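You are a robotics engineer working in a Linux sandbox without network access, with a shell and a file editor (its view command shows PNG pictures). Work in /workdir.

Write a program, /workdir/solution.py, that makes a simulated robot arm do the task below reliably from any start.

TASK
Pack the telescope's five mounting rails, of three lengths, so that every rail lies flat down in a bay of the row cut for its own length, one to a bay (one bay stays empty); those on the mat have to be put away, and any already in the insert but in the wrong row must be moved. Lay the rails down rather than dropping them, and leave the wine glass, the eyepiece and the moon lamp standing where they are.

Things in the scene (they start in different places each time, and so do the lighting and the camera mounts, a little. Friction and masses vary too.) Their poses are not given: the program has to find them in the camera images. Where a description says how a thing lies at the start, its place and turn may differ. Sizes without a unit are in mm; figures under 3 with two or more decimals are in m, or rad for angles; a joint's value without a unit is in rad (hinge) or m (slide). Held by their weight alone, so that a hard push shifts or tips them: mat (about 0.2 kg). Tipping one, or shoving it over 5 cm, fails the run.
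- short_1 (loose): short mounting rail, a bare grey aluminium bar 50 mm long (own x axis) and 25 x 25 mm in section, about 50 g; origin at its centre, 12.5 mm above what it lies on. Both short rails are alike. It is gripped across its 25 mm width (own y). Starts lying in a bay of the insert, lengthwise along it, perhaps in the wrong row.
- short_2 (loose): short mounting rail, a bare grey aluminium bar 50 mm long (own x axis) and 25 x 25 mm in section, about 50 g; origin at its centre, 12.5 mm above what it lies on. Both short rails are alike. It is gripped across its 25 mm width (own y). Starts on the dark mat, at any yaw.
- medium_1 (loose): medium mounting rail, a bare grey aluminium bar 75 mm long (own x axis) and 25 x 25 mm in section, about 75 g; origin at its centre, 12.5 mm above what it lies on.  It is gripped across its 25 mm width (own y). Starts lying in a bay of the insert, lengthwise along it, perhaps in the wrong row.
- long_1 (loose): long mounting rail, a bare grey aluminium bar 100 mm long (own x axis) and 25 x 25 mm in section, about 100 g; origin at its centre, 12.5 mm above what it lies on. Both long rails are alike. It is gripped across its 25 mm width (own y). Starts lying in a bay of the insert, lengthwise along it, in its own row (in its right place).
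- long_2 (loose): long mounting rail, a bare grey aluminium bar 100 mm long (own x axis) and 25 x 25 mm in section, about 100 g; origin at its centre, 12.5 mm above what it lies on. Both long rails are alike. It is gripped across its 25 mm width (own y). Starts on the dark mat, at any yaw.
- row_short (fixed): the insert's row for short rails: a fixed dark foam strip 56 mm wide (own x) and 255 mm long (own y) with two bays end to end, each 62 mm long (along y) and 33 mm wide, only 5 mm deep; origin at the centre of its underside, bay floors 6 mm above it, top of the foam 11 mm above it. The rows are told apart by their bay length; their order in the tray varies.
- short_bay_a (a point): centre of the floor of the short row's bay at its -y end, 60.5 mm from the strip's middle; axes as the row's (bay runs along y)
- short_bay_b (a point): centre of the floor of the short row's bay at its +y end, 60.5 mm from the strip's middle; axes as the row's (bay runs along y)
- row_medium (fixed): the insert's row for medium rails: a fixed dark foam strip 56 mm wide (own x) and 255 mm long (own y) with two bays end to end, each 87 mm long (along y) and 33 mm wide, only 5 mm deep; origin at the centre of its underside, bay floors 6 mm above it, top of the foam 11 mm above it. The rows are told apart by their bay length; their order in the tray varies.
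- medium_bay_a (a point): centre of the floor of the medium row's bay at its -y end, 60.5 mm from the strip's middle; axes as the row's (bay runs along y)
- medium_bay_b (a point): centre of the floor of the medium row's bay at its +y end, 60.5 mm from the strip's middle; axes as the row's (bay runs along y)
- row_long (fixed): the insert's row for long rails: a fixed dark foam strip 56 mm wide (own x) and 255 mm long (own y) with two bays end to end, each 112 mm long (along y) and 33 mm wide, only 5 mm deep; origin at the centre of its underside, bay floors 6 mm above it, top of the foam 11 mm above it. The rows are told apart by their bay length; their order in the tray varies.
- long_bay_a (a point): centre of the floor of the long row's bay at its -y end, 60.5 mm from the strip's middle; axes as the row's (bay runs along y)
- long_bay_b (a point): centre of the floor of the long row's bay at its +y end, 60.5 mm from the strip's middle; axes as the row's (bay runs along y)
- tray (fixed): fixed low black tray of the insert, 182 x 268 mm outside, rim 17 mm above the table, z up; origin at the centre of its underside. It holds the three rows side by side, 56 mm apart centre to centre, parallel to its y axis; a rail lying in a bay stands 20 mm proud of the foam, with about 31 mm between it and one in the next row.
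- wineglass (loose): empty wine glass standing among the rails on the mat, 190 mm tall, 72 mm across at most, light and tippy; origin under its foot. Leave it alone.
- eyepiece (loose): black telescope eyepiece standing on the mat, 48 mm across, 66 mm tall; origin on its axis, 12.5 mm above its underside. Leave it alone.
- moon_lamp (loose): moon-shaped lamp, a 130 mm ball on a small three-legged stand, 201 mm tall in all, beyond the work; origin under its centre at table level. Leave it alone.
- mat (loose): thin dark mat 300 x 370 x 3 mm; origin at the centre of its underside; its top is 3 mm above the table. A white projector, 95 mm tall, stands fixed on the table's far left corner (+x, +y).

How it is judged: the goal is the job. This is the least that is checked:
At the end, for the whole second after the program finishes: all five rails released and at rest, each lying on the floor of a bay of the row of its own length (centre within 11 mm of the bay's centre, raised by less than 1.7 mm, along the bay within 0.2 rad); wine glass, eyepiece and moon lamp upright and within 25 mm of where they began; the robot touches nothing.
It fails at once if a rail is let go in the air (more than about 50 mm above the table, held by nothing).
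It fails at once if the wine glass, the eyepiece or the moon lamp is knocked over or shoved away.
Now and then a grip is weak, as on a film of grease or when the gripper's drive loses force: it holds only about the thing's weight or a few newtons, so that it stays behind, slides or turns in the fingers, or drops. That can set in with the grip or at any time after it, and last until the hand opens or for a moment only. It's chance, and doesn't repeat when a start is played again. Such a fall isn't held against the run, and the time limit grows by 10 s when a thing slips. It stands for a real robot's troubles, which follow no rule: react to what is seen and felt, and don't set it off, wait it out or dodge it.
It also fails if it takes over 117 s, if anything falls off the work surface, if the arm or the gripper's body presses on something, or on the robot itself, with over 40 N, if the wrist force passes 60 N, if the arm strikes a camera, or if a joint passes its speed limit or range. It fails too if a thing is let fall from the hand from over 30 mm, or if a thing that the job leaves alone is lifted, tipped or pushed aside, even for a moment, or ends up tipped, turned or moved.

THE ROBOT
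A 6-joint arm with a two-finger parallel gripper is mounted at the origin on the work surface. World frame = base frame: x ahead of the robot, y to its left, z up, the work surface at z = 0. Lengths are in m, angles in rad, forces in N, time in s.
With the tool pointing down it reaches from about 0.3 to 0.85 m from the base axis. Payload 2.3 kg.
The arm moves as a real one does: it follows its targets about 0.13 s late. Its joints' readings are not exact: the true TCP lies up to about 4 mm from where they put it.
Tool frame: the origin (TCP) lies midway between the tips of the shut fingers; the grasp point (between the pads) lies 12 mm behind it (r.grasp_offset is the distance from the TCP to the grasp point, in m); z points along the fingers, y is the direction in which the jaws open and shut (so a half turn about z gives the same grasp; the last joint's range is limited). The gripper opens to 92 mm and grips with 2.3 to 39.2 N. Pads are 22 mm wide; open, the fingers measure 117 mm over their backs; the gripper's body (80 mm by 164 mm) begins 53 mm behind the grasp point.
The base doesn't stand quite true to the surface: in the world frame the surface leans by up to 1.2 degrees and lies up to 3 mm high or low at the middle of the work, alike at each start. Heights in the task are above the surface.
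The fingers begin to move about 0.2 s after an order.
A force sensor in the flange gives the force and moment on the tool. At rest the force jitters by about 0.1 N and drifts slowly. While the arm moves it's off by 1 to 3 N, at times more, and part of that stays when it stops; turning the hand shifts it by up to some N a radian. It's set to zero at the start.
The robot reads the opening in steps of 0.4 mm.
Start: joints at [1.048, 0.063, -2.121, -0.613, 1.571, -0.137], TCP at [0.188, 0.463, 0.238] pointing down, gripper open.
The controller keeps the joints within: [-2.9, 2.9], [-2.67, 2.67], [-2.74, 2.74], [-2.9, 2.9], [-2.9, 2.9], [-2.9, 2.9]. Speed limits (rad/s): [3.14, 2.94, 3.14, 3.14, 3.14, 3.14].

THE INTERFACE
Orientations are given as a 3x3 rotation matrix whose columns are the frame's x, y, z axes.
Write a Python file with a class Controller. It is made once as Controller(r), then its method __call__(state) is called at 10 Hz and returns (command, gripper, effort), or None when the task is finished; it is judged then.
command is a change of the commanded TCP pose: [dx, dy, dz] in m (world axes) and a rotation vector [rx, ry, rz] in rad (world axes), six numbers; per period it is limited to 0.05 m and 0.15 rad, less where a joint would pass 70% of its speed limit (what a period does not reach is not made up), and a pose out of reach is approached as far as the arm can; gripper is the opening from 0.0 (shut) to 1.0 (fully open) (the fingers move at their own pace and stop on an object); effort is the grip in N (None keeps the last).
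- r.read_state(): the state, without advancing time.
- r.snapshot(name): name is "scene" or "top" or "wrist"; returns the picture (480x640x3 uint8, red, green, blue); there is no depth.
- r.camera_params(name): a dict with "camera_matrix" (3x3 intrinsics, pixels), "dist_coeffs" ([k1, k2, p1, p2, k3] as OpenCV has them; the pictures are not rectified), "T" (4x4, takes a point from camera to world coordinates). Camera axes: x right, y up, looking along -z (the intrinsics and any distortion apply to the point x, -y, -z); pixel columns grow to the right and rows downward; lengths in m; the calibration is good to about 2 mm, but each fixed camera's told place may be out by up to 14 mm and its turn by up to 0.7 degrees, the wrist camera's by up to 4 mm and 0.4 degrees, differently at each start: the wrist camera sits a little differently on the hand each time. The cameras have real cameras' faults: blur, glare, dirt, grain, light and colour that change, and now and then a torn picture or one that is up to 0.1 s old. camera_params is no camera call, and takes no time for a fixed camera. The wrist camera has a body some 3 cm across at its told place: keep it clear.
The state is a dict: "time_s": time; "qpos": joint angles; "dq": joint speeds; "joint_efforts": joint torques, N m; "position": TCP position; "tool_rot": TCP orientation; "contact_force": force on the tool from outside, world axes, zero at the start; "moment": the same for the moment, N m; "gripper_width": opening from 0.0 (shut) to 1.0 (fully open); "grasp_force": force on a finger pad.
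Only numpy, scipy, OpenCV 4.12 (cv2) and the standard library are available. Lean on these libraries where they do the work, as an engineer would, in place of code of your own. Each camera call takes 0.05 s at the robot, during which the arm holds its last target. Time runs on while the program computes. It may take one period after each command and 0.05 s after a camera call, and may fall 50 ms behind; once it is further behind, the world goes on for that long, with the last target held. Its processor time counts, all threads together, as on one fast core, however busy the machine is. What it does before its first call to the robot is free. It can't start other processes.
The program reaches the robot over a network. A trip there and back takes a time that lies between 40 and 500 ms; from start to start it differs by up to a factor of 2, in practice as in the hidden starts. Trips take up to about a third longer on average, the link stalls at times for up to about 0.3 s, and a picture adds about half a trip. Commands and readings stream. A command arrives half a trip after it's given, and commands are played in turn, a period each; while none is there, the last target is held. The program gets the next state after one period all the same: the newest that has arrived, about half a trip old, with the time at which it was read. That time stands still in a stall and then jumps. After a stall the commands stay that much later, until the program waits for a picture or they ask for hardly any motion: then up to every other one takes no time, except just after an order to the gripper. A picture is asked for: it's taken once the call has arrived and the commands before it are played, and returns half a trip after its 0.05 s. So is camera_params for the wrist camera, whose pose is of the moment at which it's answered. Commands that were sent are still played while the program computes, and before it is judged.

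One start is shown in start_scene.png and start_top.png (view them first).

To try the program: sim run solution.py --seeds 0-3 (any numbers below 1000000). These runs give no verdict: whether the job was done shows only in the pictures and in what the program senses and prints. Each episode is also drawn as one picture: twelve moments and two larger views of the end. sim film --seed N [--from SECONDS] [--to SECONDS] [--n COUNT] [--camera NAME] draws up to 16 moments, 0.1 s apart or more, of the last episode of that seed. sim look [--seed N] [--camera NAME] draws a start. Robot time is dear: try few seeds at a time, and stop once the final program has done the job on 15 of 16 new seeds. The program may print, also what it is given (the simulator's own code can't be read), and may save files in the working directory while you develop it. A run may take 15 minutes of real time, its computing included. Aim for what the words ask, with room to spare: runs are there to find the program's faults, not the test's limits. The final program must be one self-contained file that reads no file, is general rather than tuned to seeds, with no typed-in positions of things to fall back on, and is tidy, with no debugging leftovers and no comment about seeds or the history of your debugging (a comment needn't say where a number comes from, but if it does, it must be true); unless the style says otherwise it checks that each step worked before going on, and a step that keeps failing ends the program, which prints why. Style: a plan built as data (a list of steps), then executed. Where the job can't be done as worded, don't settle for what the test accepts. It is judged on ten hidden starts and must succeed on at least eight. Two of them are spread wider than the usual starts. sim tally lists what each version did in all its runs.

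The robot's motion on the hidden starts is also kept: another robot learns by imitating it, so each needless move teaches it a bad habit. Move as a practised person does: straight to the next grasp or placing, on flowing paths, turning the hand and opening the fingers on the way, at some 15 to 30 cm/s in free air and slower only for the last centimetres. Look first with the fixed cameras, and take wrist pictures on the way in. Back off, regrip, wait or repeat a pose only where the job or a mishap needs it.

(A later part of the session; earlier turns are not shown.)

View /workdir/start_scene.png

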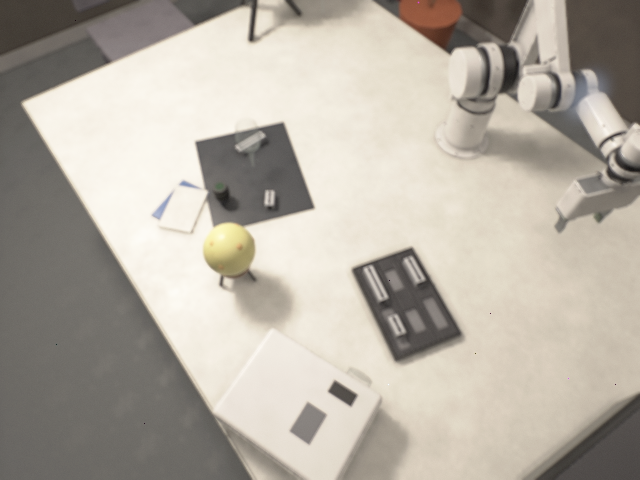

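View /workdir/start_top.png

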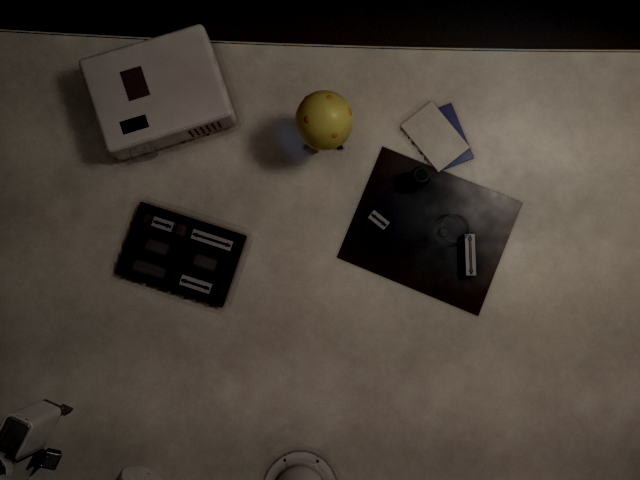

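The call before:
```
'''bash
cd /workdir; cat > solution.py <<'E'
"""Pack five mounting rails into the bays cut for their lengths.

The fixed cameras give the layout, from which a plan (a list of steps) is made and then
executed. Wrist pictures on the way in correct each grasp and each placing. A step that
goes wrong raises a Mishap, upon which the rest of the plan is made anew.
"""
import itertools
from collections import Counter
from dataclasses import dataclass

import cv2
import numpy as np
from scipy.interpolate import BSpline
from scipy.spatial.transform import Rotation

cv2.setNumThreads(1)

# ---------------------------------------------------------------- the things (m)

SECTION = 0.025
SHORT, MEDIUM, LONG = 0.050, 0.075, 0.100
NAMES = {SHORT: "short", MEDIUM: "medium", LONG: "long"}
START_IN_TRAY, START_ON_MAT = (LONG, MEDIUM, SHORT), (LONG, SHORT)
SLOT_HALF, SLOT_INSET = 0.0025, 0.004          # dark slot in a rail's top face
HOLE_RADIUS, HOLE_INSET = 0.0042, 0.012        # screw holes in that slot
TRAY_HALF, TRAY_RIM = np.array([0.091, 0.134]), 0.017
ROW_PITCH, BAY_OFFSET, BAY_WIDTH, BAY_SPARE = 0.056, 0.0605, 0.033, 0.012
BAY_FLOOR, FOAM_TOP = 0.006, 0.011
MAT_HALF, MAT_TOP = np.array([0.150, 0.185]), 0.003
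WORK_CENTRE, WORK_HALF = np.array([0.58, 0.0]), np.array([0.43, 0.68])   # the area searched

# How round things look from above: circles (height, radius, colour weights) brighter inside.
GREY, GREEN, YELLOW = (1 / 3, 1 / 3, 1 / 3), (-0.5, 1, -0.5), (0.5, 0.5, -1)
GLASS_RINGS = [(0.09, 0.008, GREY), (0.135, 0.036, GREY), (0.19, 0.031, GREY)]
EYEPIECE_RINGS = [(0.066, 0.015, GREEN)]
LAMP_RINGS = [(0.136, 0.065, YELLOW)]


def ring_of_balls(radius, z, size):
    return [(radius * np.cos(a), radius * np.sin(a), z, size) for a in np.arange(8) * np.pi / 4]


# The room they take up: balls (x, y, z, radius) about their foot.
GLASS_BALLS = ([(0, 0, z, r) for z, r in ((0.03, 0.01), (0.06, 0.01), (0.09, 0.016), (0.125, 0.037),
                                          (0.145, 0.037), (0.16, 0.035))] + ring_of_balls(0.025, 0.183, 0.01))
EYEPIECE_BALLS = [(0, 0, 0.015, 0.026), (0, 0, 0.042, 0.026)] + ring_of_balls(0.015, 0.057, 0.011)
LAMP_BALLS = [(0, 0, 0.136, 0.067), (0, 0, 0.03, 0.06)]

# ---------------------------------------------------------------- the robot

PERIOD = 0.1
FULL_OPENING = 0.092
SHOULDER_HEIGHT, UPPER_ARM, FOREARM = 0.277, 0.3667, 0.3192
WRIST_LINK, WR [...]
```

```text
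ik err [0.    0.001 0.002 0.002 0.    0.   ]
0 0.40 (0.05, 0.1, 0.075) 3 [('l', np.True_), ('m', np.True_), ('s', False), ('l', False), ('s', False)]
    short rail off 0 lean 0 yaw 1.2>1.8>1.8 hov [0.   0.   0.08] gaps 282/0.00 280/0.00 280/0.00 299/0.00 zmax 0.24 0.11 T 16 12 cpu 0.07 0.00
    short rail off 2 lean 20 yaw 1.8>0.9>1.8 hov [-0.012 -0.015  0.08 ] gaps 38/0.00 49/0.00 37/0.00 174/0.00 zmax 0.10 0.11 T 36 31 cpu 0.05 0.08
    long rail off 0 lean 0 yaw 1.8>0.6>1.8 hov [ 0.   -0.    0.08] gaps 52/0.00 40/0.00 40/0.00 268/0.00 zmax 0.12 0.12 T 22 26 cpu 0.04 0.00
1 0.34 (0.075, 0.05, 0.1) 3 [('l', np.True_), ('m', False), ('s', False), ('l', False), ('s', False)]
    short rail off 0 lean 0 yaw 1.2>1.3>1.3 hov [-0.   -0.    0.08] gaps 173/0.00 170/0.00 119/0.00 115/0.00 zmax 0.24 0.11 T 24 12 cpu 0.07 0.00
    medium rail off 0 lean 0 yaw 1.3>1.3>1.3 hov [-0.   -0.    0.08] gaps 62/0.00 57/0.00 57/0.00 165/0.00 zmax 0.12 0.11 T 14 13 cpu 0.07 0.00
    short rail off 0 lean 0 yaw 1.3>-0.1>1.3 hov [0.   0.   0.08] gaps 30/0.00 28/0.00 28/0.00 109/0.00 zmax 0.10 0.10 T 24 24 cpu 0.04 0.08
    long rail off 0 lean 0 yaw 1.3>0.5>1.3 hov [0.   0.   0.08] gaps 44/0.00 42/0.00 42/0.00 53/0.00 zmax 0.12 0.12 T 24 24 cpu 0.05 0.00
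2 0.35 (0.1, 0.05, 0.075) 2 [('l', np.True_), ('m', np.True_), ('s', False), ('l', False), ('s', False)]
    short rail off 0 lean 0 yaw 1.2>1.3>1.3 hov [-0.   -0.    0.08] gaps 171/0.00 168/0.00 116/0.00 112/0.00 zmax 0.24 0.11 T 22 12 cpu 0.07 0.00
    short rail off 4 lean -29 yaw 1.3>-0.5>-1.8 hov [ 0.039 -0.023  0.11 ] gaps 31/0.00 3/0.00 -5/0.00 151/0.00 zmax 0.13 0.12 T 26 23 cpu 0.04 0.05
    long rail off 0 lean 0 yaw -1.8>-2.0>-1.8 hov [-0.    0.    0.08] gaps 35/0.00 33/0.00 33/0.00 168/0.00 zmax 0.12 0.12 T 16 22 cpu 0.04 0.00
3 0.35 (0.1, 0.075, 0.05) 3 [('l', np.True_), ('m', np.True_), ('s', False), ('l', False), ('s', False)]
    short rail off 0 lean 0 yaw 1.2>1.6>1.6 hov [-0.   -0.    0.08] gaps 228/0.00 226/0.00 155/0.00 152/0.00 zmax 0.24 0.11 T 20 13 cpu 0.07 0.00
    short rail off 1 lean 10 yaw 1.6>-0.3>-1.5 hov [-0.009  0.003  0.08 ] gaps 71/0.00 37/0.00 37/0.00 79/0.00 zmax 0.12 0.12 T 24 19 cpu 0.05 0.00
    long rail off 0 lean 0 yaw -1.5>-1.2>-1.5 hov [-0.    0.    0.08] gaps 31/0.00 44/0.00 31/0.00 230/0.00 zmax 0.29 0.23 T 39 38 cpu 0.04 0.08
4 0.35 (0.05, 0.1, 0.075) 3 [('l', np.True_), ('m', np.True_), ('s', False), ('l', False), ('s', False)]
    short rail off 0 lean 0 yaw 1.2>1.3>1.3 hov [0.   0.   0.08] gaps 43/0.00 36/0.00 36/0.00 90/0.00 zmax 0.24 0.11 T 25 12 cpu 0.07 0.00
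    short rail off 0 lean 0 yaw 1.3>1.3>1.3 hov [-0.   -0.    0.08] gaps 52/0.00 50/0.00 50/0.00 90/0.00 zmax 0.12 0.12 T 20 16 cpu 0.05 0.00
    long rail off 22 lean -38 yaw 1.3>-1.2>-1.8 hov [ 0.016 -0.037  0.08 ] gaps 43/0.00 25/0.00 19/0.00 31/0.00 zmax 0.14 0.12 T 30 32 cpu 0.04 0.08
5 0.34 (0.075, 0.05, 0.1) 3 [('l', np.True_), ('m', False), ('s', False), ('l', False), ('s', False)]
    short rail off 0 lean 0 yaw 1.2>1.4>1.4 hov [-0.   -0.    0.08] gaps 317/0.00 315/0.00 261/0.00 259/0.00 zmax 0.24 0.11 T 19 12 cpu 0.07 0.00
    medium rail off 0 lean 0 yaw 1.4>1.4>1.4 hov [-0.   -0.    0.08] gaps 259/0.00 297/0.00 297/0.00 354/0.00 zmax 0.12 0.11 T 14 13 cpu 0.07 0.00
    short rail off 0 lean 0 yaw 1.4>1.4>1.4 hov [ 0.   -0.    0.08] gaps 38/0.00 40/0.00 35/0.00 324/0.00 zmax 0.12 0.10 T 34 34 cpu 0.05 0.08
Traceback (most recent call last):
  File "/workdir/t4.py", line 14, in <module>
    r=s.rail;t=time.time();g=choose_grasp(L,r,cur);t1=time.time();B=L.balls()
                             ~~~~~~~~~~~~^^^^^^^^^
  File "/workdir/solution.py", line 695, in choose_grasp
    return min(choices, key=lambda choice: choice[0])[1]
           ~~~^^^^^^^^^^^^^^^^^^^^^^^^^^^^^^^^^^^^^^^
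ValueError: min() iterable argument is empty
```

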